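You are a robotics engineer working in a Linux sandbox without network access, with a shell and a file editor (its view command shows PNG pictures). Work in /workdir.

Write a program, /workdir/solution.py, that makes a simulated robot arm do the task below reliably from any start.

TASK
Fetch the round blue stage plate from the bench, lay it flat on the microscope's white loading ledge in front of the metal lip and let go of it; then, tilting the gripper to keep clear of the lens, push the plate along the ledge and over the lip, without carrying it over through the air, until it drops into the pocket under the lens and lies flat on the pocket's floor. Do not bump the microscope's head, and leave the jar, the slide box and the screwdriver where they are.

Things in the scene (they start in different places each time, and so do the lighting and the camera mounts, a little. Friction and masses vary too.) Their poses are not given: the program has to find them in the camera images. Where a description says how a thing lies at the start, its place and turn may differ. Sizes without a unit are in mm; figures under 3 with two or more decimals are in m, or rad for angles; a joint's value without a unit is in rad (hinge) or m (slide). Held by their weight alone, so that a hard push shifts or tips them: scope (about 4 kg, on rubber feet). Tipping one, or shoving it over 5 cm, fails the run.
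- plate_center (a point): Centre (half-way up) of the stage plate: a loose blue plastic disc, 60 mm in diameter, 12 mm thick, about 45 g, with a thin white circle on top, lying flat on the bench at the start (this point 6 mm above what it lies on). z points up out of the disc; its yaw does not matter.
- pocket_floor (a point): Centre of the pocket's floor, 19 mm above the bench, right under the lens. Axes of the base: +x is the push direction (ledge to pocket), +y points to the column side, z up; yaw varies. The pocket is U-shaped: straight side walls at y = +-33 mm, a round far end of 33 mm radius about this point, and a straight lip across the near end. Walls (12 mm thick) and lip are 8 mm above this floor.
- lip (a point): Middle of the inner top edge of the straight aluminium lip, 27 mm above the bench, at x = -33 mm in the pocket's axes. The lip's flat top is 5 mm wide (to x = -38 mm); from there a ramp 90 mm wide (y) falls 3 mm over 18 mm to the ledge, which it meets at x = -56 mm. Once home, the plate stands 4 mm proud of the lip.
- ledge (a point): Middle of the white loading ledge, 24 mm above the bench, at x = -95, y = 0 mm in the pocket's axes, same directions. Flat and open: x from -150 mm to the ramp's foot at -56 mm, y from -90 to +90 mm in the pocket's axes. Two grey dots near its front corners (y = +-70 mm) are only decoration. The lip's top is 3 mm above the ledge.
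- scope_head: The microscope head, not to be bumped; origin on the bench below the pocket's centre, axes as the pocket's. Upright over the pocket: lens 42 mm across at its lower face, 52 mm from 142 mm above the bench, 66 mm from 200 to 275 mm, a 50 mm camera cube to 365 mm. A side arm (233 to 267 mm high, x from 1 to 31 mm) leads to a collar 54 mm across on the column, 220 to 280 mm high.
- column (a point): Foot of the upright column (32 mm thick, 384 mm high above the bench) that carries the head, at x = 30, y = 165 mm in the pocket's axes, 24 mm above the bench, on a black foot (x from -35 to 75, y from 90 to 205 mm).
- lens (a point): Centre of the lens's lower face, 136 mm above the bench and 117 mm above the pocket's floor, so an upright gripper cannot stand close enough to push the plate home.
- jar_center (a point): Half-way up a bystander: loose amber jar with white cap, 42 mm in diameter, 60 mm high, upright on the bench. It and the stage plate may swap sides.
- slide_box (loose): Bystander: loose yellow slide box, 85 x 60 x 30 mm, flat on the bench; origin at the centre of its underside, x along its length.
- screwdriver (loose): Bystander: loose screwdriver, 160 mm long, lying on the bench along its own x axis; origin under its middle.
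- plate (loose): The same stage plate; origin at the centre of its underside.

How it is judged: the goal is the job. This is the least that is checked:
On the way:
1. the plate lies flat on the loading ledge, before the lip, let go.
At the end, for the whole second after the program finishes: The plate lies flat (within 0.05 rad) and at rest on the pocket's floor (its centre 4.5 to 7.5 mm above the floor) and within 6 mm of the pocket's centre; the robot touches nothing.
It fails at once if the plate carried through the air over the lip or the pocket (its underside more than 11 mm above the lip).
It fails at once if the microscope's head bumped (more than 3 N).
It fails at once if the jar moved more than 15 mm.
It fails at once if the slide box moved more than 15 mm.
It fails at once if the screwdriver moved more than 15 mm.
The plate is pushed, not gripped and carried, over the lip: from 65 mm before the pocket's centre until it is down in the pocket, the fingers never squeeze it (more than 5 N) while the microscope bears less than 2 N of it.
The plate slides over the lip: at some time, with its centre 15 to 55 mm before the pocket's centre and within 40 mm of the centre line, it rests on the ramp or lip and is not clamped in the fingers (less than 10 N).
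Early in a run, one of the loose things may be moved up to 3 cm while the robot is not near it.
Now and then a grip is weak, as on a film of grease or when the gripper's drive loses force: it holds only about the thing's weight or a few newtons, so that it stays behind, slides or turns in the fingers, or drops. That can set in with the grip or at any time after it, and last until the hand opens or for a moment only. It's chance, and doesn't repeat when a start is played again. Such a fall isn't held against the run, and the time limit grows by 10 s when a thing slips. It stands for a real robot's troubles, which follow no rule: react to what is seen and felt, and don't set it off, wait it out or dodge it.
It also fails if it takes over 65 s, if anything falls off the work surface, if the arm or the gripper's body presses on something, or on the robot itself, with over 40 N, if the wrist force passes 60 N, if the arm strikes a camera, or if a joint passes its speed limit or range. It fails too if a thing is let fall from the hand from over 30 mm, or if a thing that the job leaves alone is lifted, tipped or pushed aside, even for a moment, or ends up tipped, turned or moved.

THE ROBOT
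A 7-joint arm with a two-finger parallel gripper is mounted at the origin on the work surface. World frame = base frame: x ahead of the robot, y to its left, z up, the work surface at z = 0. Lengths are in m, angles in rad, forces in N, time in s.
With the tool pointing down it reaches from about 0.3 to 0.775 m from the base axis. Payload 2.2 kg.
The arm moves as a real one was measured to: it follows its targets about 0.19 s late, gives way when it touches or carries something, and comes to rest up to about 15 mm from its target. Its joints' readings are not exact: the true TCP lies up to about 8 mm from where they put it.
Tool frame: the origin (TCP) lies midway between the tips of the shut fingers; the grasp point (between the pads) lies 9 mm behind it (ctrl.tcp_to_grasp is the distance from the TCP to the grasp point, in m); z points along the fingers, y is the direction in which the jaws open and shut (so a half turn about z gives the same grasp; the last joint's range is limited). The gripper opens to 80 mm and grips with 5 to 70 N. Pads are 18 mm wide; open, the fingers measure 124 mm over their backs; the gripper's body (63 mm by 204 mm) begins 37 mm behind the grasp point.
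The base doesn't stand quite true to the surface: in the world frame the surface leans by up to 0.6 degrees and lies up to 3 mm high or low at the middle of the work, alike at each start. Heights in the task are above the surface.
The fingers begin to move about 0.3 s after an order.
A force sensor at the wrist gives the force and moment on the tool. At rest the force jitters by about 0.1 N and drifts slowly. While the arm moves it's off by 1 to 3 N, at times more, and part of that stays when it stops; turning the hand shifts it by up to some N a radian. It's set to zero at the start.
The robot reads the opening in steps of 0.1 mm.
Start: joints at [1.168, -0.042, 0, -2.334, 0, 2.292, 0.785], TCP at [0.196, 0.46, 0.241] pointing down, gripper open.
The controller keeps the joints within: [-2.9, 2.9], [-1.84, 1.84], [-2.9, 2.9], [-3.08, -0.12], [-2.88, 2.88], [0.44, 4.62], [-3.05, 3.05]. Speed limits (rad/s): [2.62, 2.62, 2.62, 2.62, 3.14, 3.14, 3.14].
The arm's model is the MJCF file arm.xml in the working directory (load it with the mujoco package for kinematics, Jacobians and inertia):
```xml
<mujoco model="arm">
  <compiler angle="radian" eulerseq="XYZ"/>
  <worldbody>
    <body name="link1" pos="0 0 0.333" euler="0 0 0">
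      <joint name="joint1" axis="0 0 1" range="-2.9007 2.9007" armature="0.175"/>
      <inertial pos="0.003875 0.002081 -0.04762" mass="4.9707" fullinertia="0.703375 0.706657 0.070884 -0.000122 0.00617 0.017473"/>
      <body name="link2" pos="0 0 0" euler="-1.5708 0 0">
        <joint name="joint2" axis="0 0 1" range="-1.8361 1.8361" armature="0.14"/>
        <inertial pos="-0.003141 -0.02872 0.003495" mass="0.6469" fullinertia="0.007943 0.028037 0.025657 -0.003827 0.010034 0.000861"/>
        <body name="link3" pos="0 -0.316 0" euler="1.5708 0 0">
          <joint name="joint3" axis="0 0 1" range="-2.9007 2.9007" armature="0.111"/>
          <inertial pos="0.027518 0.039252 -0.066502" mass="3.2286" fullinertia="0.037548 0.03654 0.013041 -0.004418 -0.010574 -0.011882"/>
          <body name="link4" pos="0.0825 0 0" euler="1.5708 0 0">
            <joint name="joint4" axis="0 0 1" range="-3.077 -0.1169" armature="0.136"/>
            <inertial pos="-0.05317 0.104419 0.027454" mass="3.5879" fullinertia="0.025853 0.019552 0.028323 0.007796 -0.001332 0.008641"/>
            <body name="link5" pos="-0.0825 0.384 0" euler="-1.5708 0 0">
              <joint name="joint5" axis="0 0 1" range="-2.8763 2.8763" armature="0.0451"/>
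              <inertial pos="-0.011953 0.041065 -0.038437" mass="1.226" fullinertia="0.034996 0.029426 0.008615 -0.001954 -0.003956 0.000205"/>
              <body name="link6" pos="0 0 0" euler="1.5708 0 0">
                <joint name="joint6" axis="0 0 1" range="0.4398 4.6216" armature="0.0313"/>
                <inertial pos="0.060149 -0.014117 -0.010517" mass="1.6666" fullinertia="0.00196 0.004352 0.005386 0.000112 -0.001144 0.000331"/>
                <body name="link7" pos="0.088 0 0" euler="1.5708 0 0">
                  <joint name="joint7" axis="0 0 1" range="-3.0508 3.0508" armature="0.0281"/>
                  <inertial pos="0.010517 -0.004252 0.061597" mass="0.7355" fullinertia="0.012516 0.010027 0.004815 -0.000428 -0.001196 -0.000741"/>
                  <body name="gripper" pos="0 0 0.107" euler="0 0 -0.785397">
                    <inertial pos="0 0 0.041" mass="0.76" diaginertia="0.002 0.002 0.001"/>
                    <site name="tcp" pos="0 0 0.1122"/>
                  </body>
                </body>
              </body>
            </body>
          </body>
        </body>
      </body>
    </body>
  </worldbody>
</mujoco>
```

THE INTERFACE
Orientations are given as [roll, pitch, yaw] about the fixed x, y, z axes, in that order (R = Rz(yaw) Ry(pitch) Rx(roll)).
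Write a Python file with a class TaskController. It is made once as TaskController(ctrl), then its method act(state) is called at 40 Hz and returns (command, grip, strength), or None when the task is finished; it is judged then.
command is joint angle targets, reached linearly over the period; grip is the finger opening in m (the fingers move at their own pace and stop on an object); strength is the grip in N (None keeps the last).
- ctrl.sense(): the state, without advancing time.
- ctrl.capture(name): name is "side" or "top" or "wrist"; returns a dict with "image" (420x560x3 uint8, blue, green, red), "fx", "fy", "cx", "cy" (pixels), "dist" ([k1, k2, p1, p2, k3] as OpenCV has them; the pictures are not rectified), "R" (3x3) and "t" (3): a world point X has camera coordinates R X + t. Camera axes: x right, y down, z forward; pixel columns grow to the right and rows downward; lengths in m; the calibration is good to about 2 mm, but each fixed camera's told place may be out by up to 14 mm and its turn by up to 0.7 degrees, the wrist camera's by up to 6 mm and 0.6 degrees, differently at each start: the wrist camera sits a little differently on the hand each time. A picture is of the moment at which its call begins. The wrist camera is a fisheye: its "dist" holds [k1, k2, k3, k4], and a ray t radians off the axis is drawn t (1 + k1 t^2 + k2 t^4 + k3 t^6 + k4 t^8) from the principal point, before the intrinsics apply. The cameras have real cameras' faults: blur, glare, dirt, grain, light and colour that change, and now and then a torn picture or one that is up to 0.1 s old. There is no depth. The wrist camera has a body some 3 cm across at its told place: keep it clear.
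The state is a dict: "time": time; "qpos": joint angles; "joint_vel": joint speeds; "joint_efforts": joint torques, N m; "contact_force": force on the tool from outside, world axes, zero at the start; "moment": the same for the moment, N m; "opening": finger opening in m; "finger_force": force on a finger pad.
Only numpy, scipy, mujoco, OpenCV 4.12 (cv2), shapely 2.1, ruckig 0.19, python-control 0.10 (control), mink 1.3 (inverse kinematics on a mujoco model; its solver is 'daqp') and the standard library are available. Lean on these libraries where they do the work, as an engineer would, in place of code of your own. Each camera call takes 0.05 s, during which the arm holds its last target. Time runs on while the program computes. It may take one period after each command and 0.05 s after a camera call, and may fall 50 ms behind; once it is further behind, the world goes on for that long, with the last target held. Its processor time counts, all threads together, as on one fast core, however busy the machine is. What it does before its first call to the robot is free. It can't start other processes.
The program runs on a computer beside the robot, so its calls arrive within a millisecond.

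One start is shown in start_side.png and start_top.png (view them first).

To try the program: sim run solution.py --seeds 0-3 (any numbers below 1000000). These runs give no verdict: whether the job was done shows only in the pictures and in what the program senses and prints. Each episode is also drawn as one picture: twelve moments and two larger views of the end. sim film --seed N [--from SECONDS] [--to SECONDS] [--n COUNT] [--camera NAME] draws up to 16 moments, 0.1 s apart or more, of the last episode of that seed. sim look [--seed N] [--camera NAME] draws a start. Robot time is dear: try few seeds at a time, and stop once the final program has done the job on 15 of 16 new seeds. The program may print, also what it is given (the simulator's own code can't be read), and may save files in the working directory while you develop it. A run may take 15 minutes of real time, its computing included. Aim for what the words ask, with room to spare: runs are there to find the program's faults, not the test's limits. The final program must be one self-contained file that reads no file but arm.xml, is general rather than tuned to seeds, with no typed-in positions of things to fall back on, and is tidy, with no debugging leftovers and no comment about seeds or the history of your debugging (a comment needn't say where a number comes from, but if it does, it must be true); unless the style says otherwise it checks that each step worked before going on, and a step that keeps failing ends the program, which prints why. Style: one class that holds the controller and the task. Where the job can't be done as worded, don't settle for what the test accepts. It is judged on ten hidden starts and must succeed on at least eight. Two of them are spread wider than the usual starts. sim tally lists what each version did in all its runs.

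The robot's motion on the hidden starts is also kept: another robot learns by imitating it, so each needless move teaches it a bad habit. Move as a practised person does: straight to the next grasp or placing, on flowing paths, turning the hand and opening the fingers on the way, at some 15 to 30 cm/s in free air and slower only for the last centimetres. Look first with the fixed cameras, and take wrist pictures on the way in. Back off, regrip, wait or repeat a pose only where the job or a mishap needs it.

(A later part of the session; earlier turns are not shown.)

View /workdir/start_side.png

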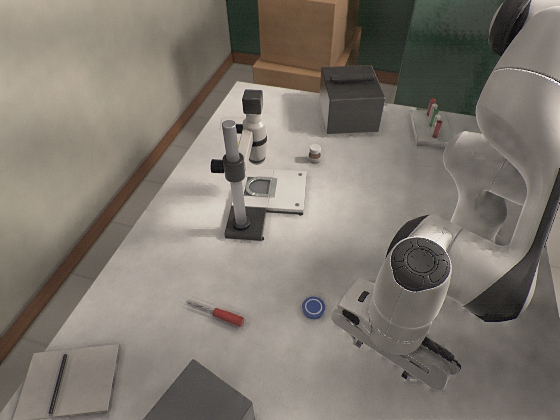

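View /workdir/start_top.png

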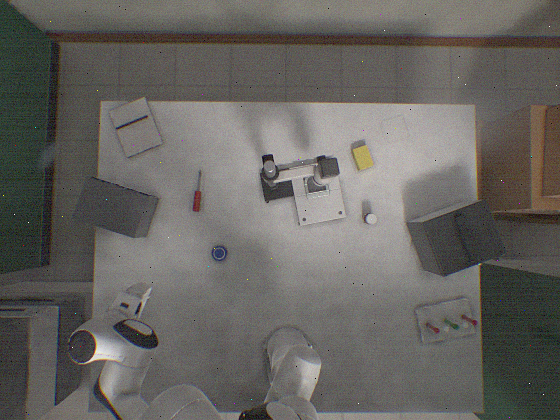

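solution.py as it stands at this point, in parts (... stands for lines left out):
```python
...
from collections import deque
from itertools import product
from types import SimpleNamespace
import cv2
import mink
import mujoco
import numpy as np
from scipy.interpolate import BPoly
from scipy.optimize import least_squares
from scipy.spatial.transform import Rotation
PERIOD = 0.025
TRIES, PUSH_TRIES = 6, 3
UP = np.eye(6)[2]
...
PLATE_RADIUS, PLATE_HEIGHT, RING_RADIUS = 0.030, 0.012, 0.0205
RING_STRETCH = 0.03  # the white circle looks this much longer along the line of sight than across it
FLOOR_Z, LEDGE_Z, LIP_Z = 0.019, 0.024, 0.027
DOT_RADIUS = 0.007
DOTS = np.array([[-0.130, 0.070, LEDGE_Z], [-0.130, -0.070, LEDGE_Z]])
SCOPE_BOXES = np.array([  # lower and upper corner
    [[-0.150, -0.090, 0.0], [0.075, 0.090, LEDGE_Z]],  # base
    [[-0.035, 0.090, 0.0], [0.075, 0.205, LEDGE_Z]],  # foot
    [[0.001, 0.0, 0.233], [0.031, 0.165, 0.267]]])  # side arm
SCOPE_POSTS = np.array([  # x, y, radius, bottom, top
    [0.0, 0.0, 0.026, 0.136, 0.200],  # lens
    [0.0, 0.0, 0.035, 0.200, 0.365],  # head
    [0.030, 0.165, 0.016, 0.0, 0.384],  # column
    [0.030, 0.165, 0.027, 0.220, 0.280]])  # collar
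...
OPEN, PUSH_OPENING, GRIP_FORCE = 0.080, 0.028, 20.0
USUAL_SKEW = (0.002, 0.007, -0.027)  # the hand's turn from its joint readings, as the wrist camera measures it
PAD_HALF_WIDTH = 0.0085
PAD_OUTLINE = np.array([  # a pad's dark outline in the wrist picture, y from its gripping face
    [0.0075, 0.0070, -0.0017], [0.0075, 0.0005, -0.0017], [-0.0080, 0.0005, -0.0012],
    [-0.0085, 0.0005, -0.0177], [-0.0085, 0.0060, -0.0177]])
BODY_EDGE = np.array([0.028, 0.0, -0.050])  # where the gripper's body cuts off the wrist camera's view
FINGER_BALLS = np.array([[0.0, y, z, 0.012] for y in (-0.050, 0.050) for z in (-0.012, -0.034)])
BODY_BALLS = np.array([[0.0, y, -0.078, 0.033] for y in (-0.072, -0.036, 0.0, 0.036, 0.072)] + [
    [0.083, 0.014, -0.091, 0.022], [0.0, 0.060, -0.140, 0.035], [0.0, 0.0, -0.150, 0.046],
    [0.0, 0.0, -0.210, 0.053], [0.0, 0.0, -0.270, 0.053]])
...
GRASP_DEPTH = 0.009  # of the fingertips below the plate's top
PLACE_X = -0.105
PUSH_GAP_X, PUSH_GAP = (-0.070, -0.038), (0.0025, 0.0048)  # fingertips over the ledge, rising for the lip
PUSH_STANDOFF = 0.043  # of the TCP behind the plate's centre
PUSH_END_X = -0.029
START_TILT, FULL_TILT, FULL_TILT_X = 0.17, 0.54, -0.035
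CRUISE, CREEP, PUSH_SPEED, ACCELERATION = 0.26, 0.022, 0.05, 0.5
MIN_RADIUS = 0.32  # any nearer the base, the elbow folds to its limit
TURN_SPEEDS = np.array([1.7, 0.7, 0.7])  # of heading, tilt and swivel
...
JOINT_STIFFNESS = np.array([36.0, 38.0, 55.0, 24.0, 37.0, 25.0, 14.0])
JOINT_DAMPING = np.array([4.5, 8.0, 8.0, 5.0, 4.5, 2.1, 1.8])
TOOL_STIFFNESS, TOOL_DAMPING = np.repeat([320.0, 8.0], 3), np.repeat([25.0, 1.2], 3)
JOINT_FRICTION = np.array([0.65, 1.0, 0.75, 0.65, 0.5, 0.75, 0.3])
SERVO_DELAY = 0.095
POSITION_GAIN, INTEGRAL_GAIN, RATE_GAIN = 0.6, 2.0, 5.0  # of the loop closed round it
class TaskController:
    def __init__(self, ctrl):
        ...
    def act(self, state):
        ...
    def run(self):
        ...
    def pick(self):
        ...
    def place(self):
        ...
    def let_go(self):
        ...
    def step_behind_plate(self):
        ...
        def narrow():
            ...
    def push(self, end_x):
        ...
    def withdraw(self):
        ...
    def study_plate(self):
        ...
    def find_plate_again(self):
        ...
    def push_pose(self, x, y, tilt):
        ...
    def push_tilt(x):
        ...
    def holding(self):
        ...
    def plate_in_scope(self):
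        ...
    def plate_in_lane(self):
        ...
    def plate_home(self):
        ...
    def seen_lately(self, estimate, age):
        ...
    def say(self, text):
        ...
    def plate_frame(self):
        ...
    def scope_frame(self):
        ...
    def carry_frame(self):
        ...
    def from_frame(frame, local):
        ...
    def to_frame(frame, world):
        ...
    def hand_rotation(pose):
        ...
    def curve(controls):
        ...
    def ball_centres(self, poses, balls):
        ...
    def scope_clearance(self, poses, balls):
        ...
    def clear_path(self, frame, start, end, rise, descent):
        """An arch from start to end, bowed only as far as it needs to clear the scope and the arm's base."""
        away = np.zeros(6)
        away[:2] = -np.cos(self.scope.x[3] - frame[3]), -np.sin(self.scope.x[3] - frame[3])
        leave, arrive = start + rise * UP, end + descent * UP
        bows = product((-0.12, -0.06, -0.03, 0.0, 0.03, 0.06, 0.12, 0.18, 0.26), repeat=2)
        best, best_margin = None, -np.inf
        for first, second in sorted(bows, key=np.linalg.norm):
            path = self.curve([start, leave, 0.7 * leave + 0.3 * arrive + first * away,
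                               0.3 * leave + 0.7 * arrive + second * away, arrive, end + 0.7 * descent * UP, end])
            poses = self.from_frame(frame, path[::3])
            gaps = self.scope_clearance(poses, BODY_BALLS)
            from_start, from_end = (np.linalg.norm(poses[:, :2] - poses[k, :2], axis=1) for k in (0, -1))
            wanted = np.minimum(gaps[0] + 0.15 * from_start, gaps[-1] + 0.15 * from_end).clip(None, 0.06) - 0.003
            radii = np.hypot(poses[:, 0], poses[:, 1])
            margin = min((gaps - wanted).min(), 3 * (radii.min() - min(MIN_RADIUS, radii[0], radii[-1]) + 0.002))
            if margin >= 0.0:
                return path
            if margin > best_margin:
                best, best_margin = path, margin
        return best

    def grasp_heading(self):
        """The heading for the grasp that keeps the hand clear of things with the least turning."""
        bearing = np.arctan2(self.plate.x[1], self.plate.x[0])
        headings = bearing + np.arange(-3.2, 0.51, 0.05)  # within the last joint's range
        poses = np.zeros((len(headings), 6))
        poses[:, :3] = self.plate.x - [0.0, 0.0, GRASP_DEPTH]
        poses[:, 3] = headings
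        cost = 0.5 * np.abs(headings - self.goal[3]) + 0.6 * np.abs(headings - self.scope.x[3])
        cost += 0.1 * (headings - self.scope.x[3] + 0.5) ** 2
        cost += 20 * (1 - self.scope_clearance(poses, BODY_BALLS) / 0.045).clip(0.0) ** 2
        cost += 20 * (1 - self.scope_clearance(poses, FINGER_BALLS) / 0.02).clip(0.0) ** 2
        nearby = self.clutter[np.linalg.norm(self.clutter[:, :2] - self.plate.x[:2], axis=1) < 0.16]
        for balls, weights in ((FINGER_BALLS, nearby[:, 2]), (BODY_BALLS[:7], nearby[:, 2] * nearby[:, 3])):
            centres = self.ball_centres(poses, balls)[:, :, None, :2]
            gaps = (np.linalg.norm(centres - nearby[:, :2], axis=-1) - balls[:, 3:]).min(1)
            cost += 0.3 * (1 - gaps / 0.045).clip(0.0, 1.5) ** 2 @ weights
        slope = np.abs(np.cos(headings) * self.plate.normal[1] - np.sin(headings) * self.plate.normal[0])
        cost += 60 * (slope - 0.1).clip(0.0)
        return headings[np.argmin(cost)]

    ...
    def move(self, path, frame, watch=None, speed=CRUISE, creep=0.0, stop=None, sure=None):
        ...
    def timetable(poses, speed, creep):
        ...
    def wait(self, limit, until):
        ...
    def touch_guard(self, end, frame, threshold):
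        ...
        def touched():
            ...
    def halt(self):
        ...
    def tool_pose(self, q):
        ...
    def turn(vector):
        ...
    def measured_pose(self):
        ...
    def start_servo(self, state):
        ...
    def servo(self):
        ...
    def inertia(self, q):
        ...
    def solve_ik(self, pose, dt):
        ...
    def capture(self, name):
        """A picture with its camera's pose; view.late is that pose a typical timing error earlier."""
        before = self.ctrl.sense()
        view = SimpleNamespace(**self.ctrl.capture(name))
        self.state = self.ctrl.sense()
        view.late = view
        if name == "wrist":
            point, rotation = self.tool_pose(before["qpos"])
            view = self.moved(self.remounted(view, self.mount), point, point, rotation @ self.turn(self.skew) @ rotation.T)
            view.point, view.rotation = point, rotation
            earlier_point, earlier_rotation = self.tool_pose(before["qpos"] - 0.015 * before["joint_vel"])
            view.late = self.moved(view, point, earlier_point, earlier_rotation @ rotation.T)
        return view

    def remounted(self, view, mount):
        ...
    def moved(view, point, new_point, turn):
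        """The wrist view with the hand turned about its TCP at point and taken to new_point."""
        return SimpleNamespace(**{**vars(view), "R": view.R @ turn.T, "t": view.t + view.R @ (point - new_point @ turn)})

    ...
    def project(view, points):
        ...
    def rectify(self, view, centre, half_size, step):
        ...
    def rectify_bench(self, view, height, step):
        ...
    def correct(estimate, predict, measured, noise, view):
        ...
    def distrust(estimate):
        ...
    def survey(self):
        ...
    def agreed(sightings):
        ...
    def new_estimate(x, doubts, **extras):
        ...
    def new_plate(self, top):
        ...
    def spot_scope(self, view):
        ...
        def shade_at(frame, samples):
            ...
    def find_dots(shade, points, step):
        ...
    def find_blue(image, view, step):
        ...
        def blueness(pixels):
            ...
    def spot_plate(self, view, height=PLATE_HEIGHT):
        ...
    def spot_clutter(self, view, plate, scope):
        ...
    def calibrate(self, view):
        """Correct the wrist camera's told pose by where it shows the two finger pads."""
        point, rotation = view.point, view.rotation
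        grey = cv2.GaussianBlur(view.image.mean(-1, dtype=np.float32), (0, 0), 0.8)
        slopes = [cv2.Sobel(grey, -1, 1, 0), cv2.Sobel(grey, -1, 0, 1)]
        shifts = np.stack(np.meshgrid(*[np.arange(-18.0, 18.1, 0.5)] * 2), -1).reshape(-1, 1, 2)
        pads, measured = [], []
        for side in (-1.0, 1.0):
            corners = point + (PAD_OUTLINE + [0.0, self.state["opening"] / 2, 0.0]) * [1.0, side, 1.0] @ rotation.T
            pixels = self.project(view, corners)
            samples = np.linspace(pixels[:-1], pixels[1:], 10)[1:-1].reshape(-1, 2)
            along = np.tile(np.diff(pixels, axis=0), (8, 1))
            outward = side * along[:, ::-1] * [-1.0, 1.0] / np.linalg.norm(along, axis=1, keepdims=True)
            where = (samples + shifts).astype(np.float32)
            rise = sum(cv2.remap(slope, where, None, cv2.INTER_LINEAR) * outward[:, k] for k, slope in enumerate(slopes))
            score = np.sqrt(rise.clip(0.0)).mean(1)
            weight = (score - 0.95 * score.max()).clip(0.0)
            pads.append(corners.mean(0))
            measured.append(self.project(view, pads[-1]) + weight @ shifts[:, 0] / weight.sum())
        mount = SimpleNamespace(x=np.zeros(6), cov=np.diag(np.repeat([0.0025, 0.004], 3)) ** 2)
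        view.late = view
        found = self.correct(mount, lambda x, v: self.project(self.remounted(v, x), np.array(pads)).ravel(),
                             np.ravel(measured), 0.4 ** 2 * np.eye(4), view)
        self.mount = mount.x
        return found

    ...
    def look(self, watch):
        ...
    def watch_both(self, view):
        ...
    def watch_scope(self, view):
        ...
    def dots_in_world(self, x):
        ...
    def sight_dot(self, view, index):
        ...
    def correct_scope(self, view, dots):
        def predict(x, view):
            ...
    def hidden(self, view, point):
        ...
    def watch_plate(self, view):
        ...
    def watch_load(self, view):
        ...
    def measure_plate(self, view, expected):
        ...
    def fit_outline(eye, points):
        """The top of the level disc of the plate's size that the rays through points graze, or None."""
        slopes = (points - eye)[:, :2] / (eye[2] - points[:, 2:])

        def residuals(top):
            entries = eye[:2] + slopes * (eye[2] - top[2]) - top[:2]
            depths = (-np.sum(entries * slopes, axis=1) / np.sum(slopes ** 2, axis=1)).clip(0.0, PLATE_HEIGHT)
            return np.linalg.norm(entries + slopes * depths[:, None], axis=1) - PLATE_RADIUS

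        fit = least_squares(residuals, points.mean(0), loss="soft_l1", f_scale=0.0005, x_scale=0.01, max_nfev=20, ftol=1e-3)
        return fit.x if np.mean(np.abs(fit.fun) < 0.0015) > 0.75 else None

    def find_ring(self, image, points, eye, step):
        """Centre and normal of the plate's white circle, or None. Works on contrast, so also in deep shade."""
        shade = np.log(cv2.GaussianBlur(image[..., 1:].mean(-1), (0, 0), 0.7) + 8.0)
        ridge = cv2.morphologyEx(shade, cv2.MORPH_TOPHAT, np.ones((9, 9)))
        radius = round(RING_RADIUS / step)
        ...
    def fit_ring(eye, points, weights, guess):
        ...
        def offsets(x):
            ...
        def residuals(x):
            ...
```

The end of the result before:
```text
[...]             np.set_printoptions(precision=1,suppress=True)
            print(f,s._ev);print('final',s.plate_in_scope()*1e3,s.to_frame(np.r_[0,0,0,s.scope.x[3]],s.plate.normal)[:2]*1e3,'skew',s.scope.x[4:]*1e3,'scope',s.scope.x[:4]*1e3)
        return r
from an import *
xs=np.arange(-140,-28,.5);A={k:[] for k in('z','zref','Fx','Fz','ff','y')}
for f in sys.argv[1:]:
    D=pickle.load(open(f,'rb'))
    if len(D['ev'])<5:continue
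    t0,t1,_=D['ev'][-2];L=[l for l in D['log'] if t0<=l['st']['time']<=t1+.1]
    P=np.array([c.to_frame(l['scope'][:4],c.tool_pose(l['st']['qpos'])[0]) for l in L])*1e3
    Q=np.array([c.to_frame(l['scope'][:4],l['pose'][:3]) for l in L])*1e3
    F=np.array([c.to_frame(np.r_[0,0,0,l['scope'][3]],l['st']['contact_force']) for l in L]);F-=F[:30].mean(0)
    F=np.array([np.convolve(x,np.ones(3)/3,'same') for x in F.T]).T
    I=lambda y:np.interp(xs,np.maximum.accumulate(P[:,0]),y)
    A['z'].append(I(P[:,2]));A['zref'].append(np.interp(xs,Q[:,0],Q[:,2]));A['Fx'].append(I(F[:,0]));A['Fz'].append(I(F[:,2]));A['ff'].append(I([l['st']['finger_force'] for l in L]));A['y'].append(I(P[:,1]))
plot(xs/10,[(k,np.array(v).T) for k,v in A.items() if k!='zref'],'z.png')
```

```bash
cd /workdir && cp solution.py v_before_planner.py && python - <<'E'
s=open('solution.py').read()
old=s[s.index("        bows = product((-0.12"):s.index("    def grasp_heading")]
new='''        bows = sorted(product((-0.12, -0.06, -0.03, 0.0, 0.03, 0.06, 0.12, 0.18, 0.26), repeat=2), key=np.linalg.norm)
        best, best_margin = None, -np.inf
        for inset, (first, second) in product((0.3, -0.1), bows):
            across = inset * (arrive - leave)
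            path = self.curve([start, leave, leave + across + first * away, arrive - across + second * away,
                               arrive, end + 0.7 * descent * UP, end])
            poses = self.from_frame(frame, path[::3])
            gaps = self.scope_clearance(poses, BODY_BALLS)
            from_start, from_end = (np.linalg.norm(poses[:, :2] - poses[k, :2], axis=1) for k in (0, -1))
            wanted = np.minimum(gaps[0] + 0.15 * from_start, gaps[-1] + 0.15 * from_end).clip(None, 0.06) - 0.003
            radii = np.hypot(poses[:, 0], poses[:, 1])
            margin = min((gaps - wanted).min(), 3 * (radii.min() - min(MIN_RADIUS, radii[0], radii[-1]) + 0.002))
            if margin >= (0.0 if inset > 0.0 else -0.01):
                return path
            if margin > best_margin and gaps.min() > min(gaps[0], gaps[-1], 0.01) - 0.003:
                best, best_margin = path, margin
        if best is None:
            raise RuntimeError("there is no clear way past the microscope")
        return best

'''
new=new.replace("(0.0 if inset > 0.0 else -0.01)","0.0")
open('solution.py','w').write(s.replace(old,new))
E
python sur.py; python sweep.py; sed -n 900,960p solution.py; awk 'length>120{print FILENAME": "FNR": "length}' solution.py
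```

```text
(0.65, 0.04, 0.26) (0.48, 0.3) T 11.0 vmax [0.89 0.52 0.49 0.67 0.41 0.94 1.81] lim 0.64 emax [2.87 4.88 1.95] push [1.06 0.33 0.54] clear 0.018 ik 0.0012
(0.53, 0, 0) (0.47, 0.27) T 10.7 vmax [0.56 0.67 0.03 0.72 0.   0.97 1.59] lim 0.24 emax [3.15 4.14 1.55] push [1.17 1.21 0.58] clear 0.017 ik 0.0012
(0.5, 0, 0) (0.4, -0.3) T 12.4 vmax [0.73 0.72 0.03 0.59 0.   1.   1.3 ] lim 0.13 emax [3.14 6.32 2.37] push [1.12 0.7  1.74] clear 0.018 ik 0.0013
(0.53, -0.15, 0.3) (0.4, 0.3) T 11.7 vmax [1.81 0.51 1.16 0.54 0.77 0.9  1.88] lim 0.33 emax [2.41 3.74 1.52] push [1.16 0.4  0.39] clear 0.017 ik 0.0010
(0.52, -0.18, 0.4) (0.36, -0.42) T 13.1 vmax [1.   0.67 1.1  0.66 0.94 0.7  1.09] lim 0.12 emax [2.47 5.69 2.04] push [0.98 0.97 0.5 ] clear 0.017 ik 0.0012
(0.52, 0.18, -0.4) (0.52, -0.4) T 14.1 vmax [1.45 0.68 0.84 0.83 0.63 0.69 1.12] lim 0.23 emax [2.25 5.15 2.22] push [0.94 1.44 0.78] clear 0.017 ik 0.0012
(0.72, -0.18, 0.4) (0.53, 0.4) T 12.3 vmax [0.93 0.57 0.56 0.61 0.59 0.75 1.8 ] lim 0.41 emax [2.97 4.57 1.99] push [0.93 1.06 0.99] clear 0.017 ik 0.0012
(0.72, 0.18, 0.4) (0.4, -0.2) T 12.5 vmax [0.73 0.72 0.29 0.8  0.23 0.97 1.47] lim 0.15 emax [2.12 5.3  1.95] push [0.88 0.86 0.47] clear 0.018 ik 0.0014
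Giving up: there is no clear way past the microscope
pick graspend carry fingers under radius t t len
[[0.009 0.033 0.016 0.031 0.026 0.307 0.002 0.001 0.208]
 [0.035 0.044 0.017 0.04  0.027 0.314 0.002 0.001 0.23 ]
 [0.045 0.046 0.017 0.056 0.028 0.319 0.002 0.001 0.257]
 [0.128 0.153 0.017 0.151 0.031 0.368 0.002 0.001 0.409]
 [0.322 0.417 0.017 0.353 0.035 0.5   0.058 0.023 0.657]]
[[ 0.514 -0.141  0.112  0.56  -0.45   0.009  0.13   0.017  0.048  0.032  0.308  0.059  0.009  0.388]
 [ 0.546 -0.037  0.299  0.421  0.319  0.082  0.082  0.016  0.11   0.031  0.414  0.002  0.011  0.44 ]
 [ 0.541 -0.119  0.005  0.485  0.186  0.046  0.046  0.017  0.052  0.032  0.44   0.002  0.005  0.361]
 [ 0.52   0.01   0.281  0.552 -0.373  0.053  0.194  0.017  0.093  0.031  0.315  0.057  0.001  0.423]
 [ 0.613  0.045 -0.034  0.553  0.351  0.045  0.045  0.017  0.053  0.032  0.5    0.002  0.002  0.355]
 [ 0.65   0.107 -0.291  0.481 -0.174  0.133  0.133  0.017  0.148  0.032  0.367  0.002  0.001  0.367]
 [ 0.581  0.13  -0.136  0.45  -0.293  0.122  0.248  0.017  0.163  0.029  0.333  0.002  0.001  0.481]
 [ 0.645 -0.024  0.015  0.565  0.396  0.127  0.127  0.017  0.159  0.03   0.5    0.002  0.001  0.466]
 [ 0.526 -0.086 -0.212  0.505  0.215  0.045  0.045  0.017  0.049  0.032  0.428  0.002  0.001  0.341]
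 [ 0.57  -0.176  0.23   0.404  0.201  0.113  0.113  0.017  0.144  0.03   0.431  0.002  0.001  0.45 ]
 [ 0.514  0.03   0.289  0.499 -0.228  0.052  0.067  0.017  0.088  0.034  0.326  0.057  0.001  0.297]
 [ 0.652  0.047 -0.144  0.521 -0.302  0.125  0.177  0.017  0.148  0.031  0.361  0.002  0.001  0.411]]
        if bright < 0.12 or chosen.sum() < 100:
            return None
        return self.fit_ring(eye, points[chosen], ridge[chosen].clip(0.0, bright) / bright, guess)

    @staticmethod
    def fit_ring(eye, points, weights, guess):
        """Centre and normal of the circle of the ring's size that the rays through points meet."""
        rays = points - eye
        sight = (guess - eye) * [1, 1, 0] / np.linalg.norm((guess - eye)[:2])
        unstretch = np.eye(3) - RING_STRETCH * np.outer(sight, sight)

        def offsets(x):
            normal = np.array([x[3], x[4], 1.0])
            return (eye + rays * ((x[:3] - eye) @ normal / (rays @ normal))[:, None] - x[:3]) @ unstretch

        def residuals(x):
            scale = np.linalg.norm(guess - eye) / np.linalg.norm(x[:3] - eye)
            return np.append(weights * scale * (np.linalg.norm(offsets(x), axis=1) - RING_RADIUS) / 0.001, 2.0 * x[3:])

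        x = np.append(guess, [0.0, 0.0])
        for tolerance in (4.0, 1.0):
            x = least_squares(residuals, x, loss="cauchy", f_scale=tolerance, x_scale=[1, 1, 1, 30, 30],
                              max_nfev=8, ftol=1e-3).x
        spokes = offsets(x)
        close = np.abs(np.linalg.norm(spokes, axis=1) - RING_RADIUS) < 0.0025
        covered = np.histogram(np.arctan2(spokes[close, 1], spokes[close, 0]), 24, (-np.pi, np.pi))[0] > 1
        if np.average(close, weights=weights) < 0.7 or covered.mean() < 0.6:
            return None
        normal = np.append(x[3:], 1.0)
        return x[:3], normal / np.linalg.norm(normal)
solution.py: 548: 123
solution.py: 561: 121
solution.py: 760: 121
solution.py: 886: 124
Traceback (most recent call last):
  File "/workdir/sur.py", line 45, in <module>
    for i,(S,P) in enumerate([((.53,0,0),(.47,.27)),((.5,0,0),(.4,-.3)),((.53,-.15,.3),(.4,.3)),((.52,-.18,.4),(.36,-.42)),((.52,.18,-.4),(.52,-.4)),((.72,-.18,.4),(.53,.4)),((.72,.18,.4),(.4,-.2)),((.53,-.15,-.3),(.55,-.35)),((.53,.12,.3),(.5,.42))]):trial(S,P,i)
                                                                                                                                                                                                                                                            ~~~~~^^^^^^^
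  File "/workdir/sur.py", line 39, in trial
    t,q,v,e,p,cl,ik=map(np.array,zip(*L));k=(t>ph[1]+.3)&(p[:,2]<.036)&(t<t[(p[:,0]*(t>ph[1])-(t<=ph[1])).argmax()])
    ^^^^^^^^^^^^^^^
ValueError: not enough values to unpack (expected 7, got 0)
```

```bash
cd /workdir && cat > tt.py <<'E'
from solution import *
np.set_printoptions(precision=3,suppress=True,linewidth=170)
for S,P in [((.53,-.15,-.3),(.55,-.35)),((.514,-.141,.112),(.56,-.45)),((.53,-.1,-.3),(.52,-.3))]:
    c=TaskController(None)
    c.state=dict(time=0,qpos=np.array([1.168,-.042,0,-2.334,0,2.292,.785]),opening=.08);c.start_servo(c.state)
    c.scope=c.new_estimate([*S[:2],0,S[2],0,0,0,0],[1]*8);c.plate=c.new_plate(np.array([*P,.012]));c.clutter=np.zeros((0,4))
    frame=c.plate_frame();start=c.to_frame(frame,c.goal);end=np.array([0,0,-.009,c.grasp_heading(),0,0]);h=.15
    away=np.zeros(6);away[:2]=-np.cos(S[2]),-np.sin(S[2]);leave,arrive=start,end+h*UP;R=[]
    for inset,f,s in product((.3,0,-.1,-.3,-.5),(-.2,-.12,-.06,0,.06,.12,.18),(.12,.18,.26,.36,.5)):
        a=inset*(arrive-leave);path=c.curve([start,leave,leave+a+f*away,arrive-a+s*away,arrive,end+.7*h*UP,end]);po=c.from_frame(frame,path[::3]);g=c.scope_clearance(po,BODY_BALLS)
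        R.append([inset,f,s,g.min(),np.hypot(*po[:,:2].T).min(),g[-1]])
    R=np.array(R);R=R[R[:,4]>.305];print(end[3]);print(R[np.argsort(-R[:,3])][:6])
E
python tt.py
```

```text
-0.8667292175235167
[[-0.5   -0.12   0.36  -0.013  0.316  0.046]
 [-0.3   -0.12   0.36  -0.014  0.317  0.046]
 [-0.1   -0.12   0.36  -0.015  0.317  0.046]
 [ 0.    -0.12   0.36  -0.018  0.317  0.046]
 [-0.3   -0.2    0.36  -0.019  0.337  0.046]
 [-0.3    0.     0.26  -0.019  0.31   0.046]]
-0.17691485184249023
[[ 0.3   -0.2    0.36   0.013  0.33   0.13 ]
 [-0.3   -0.2    0.36   0.013  0.324  0.13 ]
 [-0.3   -0.06   0.26   0.012  0.308  0.13 ]
 [-0.1   -0.2    0.36   0.012  0.326  0.13 ]
 [ 0.    -0.2    0.36   0.012  0.327  0.13 ]
 [-0.5   -0.2    0.36   0.009  0.323  0.13 ]]
-1.0232783221319852
[[-0.5   -0.12   0.36   0.013  0.309  0.046]
 [-0.3   -0.12   0.36   0.012  0.309  0.046]
 [-0.1   -0.12   0.36   0.01   0.309  0.046]
 [ 0.    -0.12   0.36   0.009  0.309  0.046]
 [-0.3   -0.2    0.36   0.004  0.328  0.046]
 [-0.5   -0.2    0.36   0.004  0.328  0.046]]
```

```bash
cd /workdir && python - <<'E'
s=open('tt.py').read()
s=s.replace("product((.3,0,-.1,-.3,-.5),(-.2,-.12,-.06,0,.06,.12,.18),(.12,.18,.26,.36,.5))","product((0,1,2,3),(-.12,-.06,0,.06,.12,.18),(.06,.12,.18,.26))")
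s=s.replace("a=inset*(arrive-leave);path=c.curve([start,leave,leave+a+f*away,arrive-a+s*away,arrive,","a=(.3,0,0,-.1)[inset]*(arrive-leave);k=(3,2,3,3)[inset];path=c.curve([start,leave,*[leave+a+f*away]*k,*[arrive-a+s*away]*k,arrive,")
open('tt.py','w').write(s)
E
python tt.py
```

```text
-0.8667292175235167
[[ 3.    -0.12   0.26   0.041  0.319  0.046]
 [ 2.    -0.12   0.26   0.039  0.315  0.046]
 [ 3.    -0.06   0.18   0.008  0.327  0.046]
 [ 2.    -0.06   0.18   0.007  0.327  0.046]
 [ 1.    -0.12   0.26   0.007  0.325  0.046]
 [ 2.    -0.12   0.18   0.002  0.352  0.046]]
-0.17691485184249023
[[ 2.    -0.12   0.26   0.074  0.313  0.13 ]
 [ 3.    -0.12   0.26   0.067  0.314  0.13 ]
 [ 0.    -0.06   0.18   0.048  0.323  0.13 ]
 [ 1.    -0.12   0.26   0.046  0.318  0.13 ]
 [ 0.    -0.12   0.18   0.043  0.347  0.13 ]
 [ 3.    -0.06   0.18   0.039  0.316  0.13 ]]
-1.0232783221319852
[[ 2.    -0.06   0.18   0.033  0.318  0.046]
 [ 1.    -0.12   0.26   0.033  0.314  0.046]
 [ 3.    -0.06   0.18   0.032  0.319  0.046]
 [ 2.    -0.12   0.18   0.026  0.34   0.046]
 [ 3.    -0.12   0.18   0.021  0.342  0.046]
 [ 1.    -0.06   0.18   0.011  0.324  0.046]]
```

```bash
cd /workdir && python - <<'E'
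s=open('solution.py').read()
s=s.replace('''        for inset, (first, second) in product((0.3, -0.1), bows):
            across = inset * (arrive - leave)
            path = self.curve([start, leave, leave + across + first * away, arrive - across + second * away,
                               arrive, end + 0.7 * descent * UP, end])
''','''        for (inset, pull), (first, second) in product(((0.3, 1), (0.0, 3)), bows):  # round bows, then squarer ones
            across = inset * (arrive - leave)
            middle = [leave + across + first * away] * pull + [arrive - across + second * away] * pull
            path = self.curve([start, leave, *middle, arrive, end + 0.7 * descent * UP, end])
''')
s=s.replace('''            view = self.moved(self.remounted(view, self.mount), point, point, rotation @ self.turn(self.skew) @ rotation.T)
''','''            skew = rotation @ self.turn(self.skew) @ rotation.T
            view = self.moved(self.remounted(view, self.mount), point, point, skew)
''')
s=s.replace('''        return SimpleNamespace(**{**vars(view), "R": view.R @ turn.T, "t": view.t + view.R @ (point - new_point @ turn)})
''','''        shift = view.R @ (point - new_point @ turn)
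        return SimpleNamespace(**{**vars(view), "R": view.R @ turn.T, "t": view.t + shift})
''')
s=s.replace('''            rise = sum(cv2.remap(slope, where, None, cv2.INTER_LINEAR) * outward[:, k] for k, slope in enumerate(slopes))
''','''            rise = sum(cv2.remap(slopes[k], where, None, cv2.INTER_LINEAR) * outward[:, k] for k in range(2))
''')
s=s.replace('''        fit = least_squares(residuals, points.mean(0), loss="soft_l1", f_scale=0.0005, x_scale=0.01, max_nfev=20, ftol=1e-3)
''','''        fit = least_squares(residuals, points.mean(0), loss="soft_l1", f_scale=0.0005, x_scale=0.01,
                            max_nfev=20, ftol=1e-3)
''')
open('solution.py','w').write(s)
E
python sur.py; python sweep.py;awk 'length>120{print FILENAME": "FNR": "length}' solution.py; python -m pyflakes solution.py; for c in $(grep -oE '\b[A-Z][A-Z_]{2,}\b' solution.py | sort | uniq -c | awk '$1==1{print $2}'); do echo once $c; done
```

```text
(0.65, 0.04, 0.26) (0.48, 0.3) T 11.0 vmax [0.89 0.52 0.49 0.67 0.41 0.94 1.81] lim 0.64 emax [2.87 4.88 1.95] push [1.06 0.33 0.54] clear 0.018 ik 0.0012
(0.53, 0, 0) (0.47, 0.27) T 10.7 vmax [0.56 0.67 0.03 0.72 0.   0.97 1.59] lim 0.24 emax [3.15 4.14 1.55] push [1.17 1.21 0.58] clear 0.017 ik 0.0012
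(0.5, 0, 0) (0.4, -0.3) T 12.7 vmax [0.73 0.79 0.03 0.63 0.   1.   1.28] lim 0.14 emax [3.15 5.78 2.38] push [1.11 0.78 1.72] clear 0.019 ik 0.0013
(0.53, -0.15, 0.3) (0.4, 0.3) T 11.7 vmax [1.81 0.51 1.16 0.54 0.77 0.9  1.88] lim 0.33 emax [2.41 3.74 1.52] push [1.16 0.4  0.39] clear 0.017 ik 0.0010
(0.52, -0.18, 0.4) (0.36, -0.42) T 13.0 vmax [1.   0.69 1.1  0.65 0.94 0.7  1.09] lim 0.12 emax [2.61 5.64 2.  ] push [0.98 0.97 0.51] clear 0.017 ik 0.0012
(0.52, 0.18, -0.4) (0.52, -0.4) T 14.1 vmax [1.45 0.68 0.84 0.83 0.63 0.69 1.12] lim 0.23 emax [2.25 5.15 2.22] push [0.94 1.44 0.78] clear 0.017 ik 0.0012
(0.72, -0.18, 0.4) (0.53, 0.4) T 12.3 vmax [0.93 0.57 0.56 0.61 0.59 0.75 1.8 ] lim 0.41 emax [2.97 4.57 1.99] push [0.93 1.06 0.99] clear 0.017 ik 0.0012
(0.72, 0.18, 0.4) (0.4, -0.2) T 12.5 vmax [0.73 0.72 0.29 0.8  0.23 0.97 1.47] lim 0.15 emax [2.12 5.3  1.95] push [0.88 0.86 0.47] clear 0.018 ik 0.0014
(0.53, -0.15, -0.3) (0.55, -0.35) T 13.2 vmax [0.77 0.79 0.12 1.07 0.06 0.96 1.14] lim 0.12 emax [3.58 5.33 3.25] push [0.89 0.23 1.75] clear 0.017 ik 0.0012
(0.53, 0.12, 0.3) (0.5, 0.42) T 11.2 vmax [0.72 0.67 0.23 0.95 0.14 0.97 1.43] lim 0.29 emax [3.69 3.49 2.74] push [0.98 0.54 2.11] clear 0.018 ik 0.0013
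pick graspend carry fingers under radius t t len
[[0.033 0.033 0.016 0.031 0.026 0.312 0.002 0.001 0.208]
 [0.044 0.044 0.017 0.04  0.027 0.318 0.002 0.001 0.23 ]
 [0.046 0.046 0.017 0.056 0.028 0.319 0.002 0.001 0.257]
 [0.128 0.153 0.017 0.151 0.031 0.369 0.002 0.001 0.409]
 [0.322 0.417 0.017 0.353 0.036 0.5   0.061 0.022 0.659]]
[[ 0.546 -0.037  0.299  0.421  0.319  0.082  0.082  0.016  0.11   0.031  0.414  0.002  0.011  0.44 ]
 [ 0.541 -0.119  0.005  0.485  0.186  0.046  0.046  0.017  0.052  0.032  0.44   0.002  0.005  0.361]
 [ 0.52   0.01   0.281  0.552 -0.373  0.063  0.194  0.017  0.103  0.031  0.32   0.052  0.001  0.423]
 [ 0.613  0.045 -0.034  0.553  0.351  0.045  0.045  0.017  0.053  0.032  0.5    0.002  0.002  0.355]
 [ 0.65   0.107 -0.291  0.481 -0.174  0.133  0.133  0.017  0.148  0.032  0.367  0.002  0.001  0.367]
 [ 0.581  0.13  -0.136  0.45  -0.293  0.122  0.248  0.017  0.163  0.029  0.333  0.002  0.001  0.481]
 [ 0.645 -0.024  0.015  0.565  0.396  0.127  0.127  0.017  0.159  0.03   0.5    0.002  0.001  0.466]
 [ 0.526 -0.086 -0.212  0.505  0.215  0.045  0.045  0.017  0.049  0.032  0.428  0.002  0.001  0.341]
 [ 0.57  -0.176  0.23   0.404  0.201  0.113  0.113  0.017  0.144  0.03   0.431  0.002  0.001  0.45 ]
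 [ 0.514  0.03   0.289  0.499 -0.228  0.064  0.067  0.017  0.092  0.034  0.323  0.045  0.001  0.297]
 [ 0.652  0.047 -0.144  0.521 -0.302  0.125  0.177  0.017  0.148  0.031  0.361  0.002  0.001  0.411]
 [ 0.594  0.149  0.014  0.529 -0.338  0.109  0.296  0.017  0.151  0.028  0.358  0.002  0.001  0.528]]
once BORDER_CONSTANT
once CHAIN_APPROX_SIMPLE
once MORPH_CLOSE
once MORPH_OPEN
once MORPH_TOPHAT
once RETR_EXTERNAL
```

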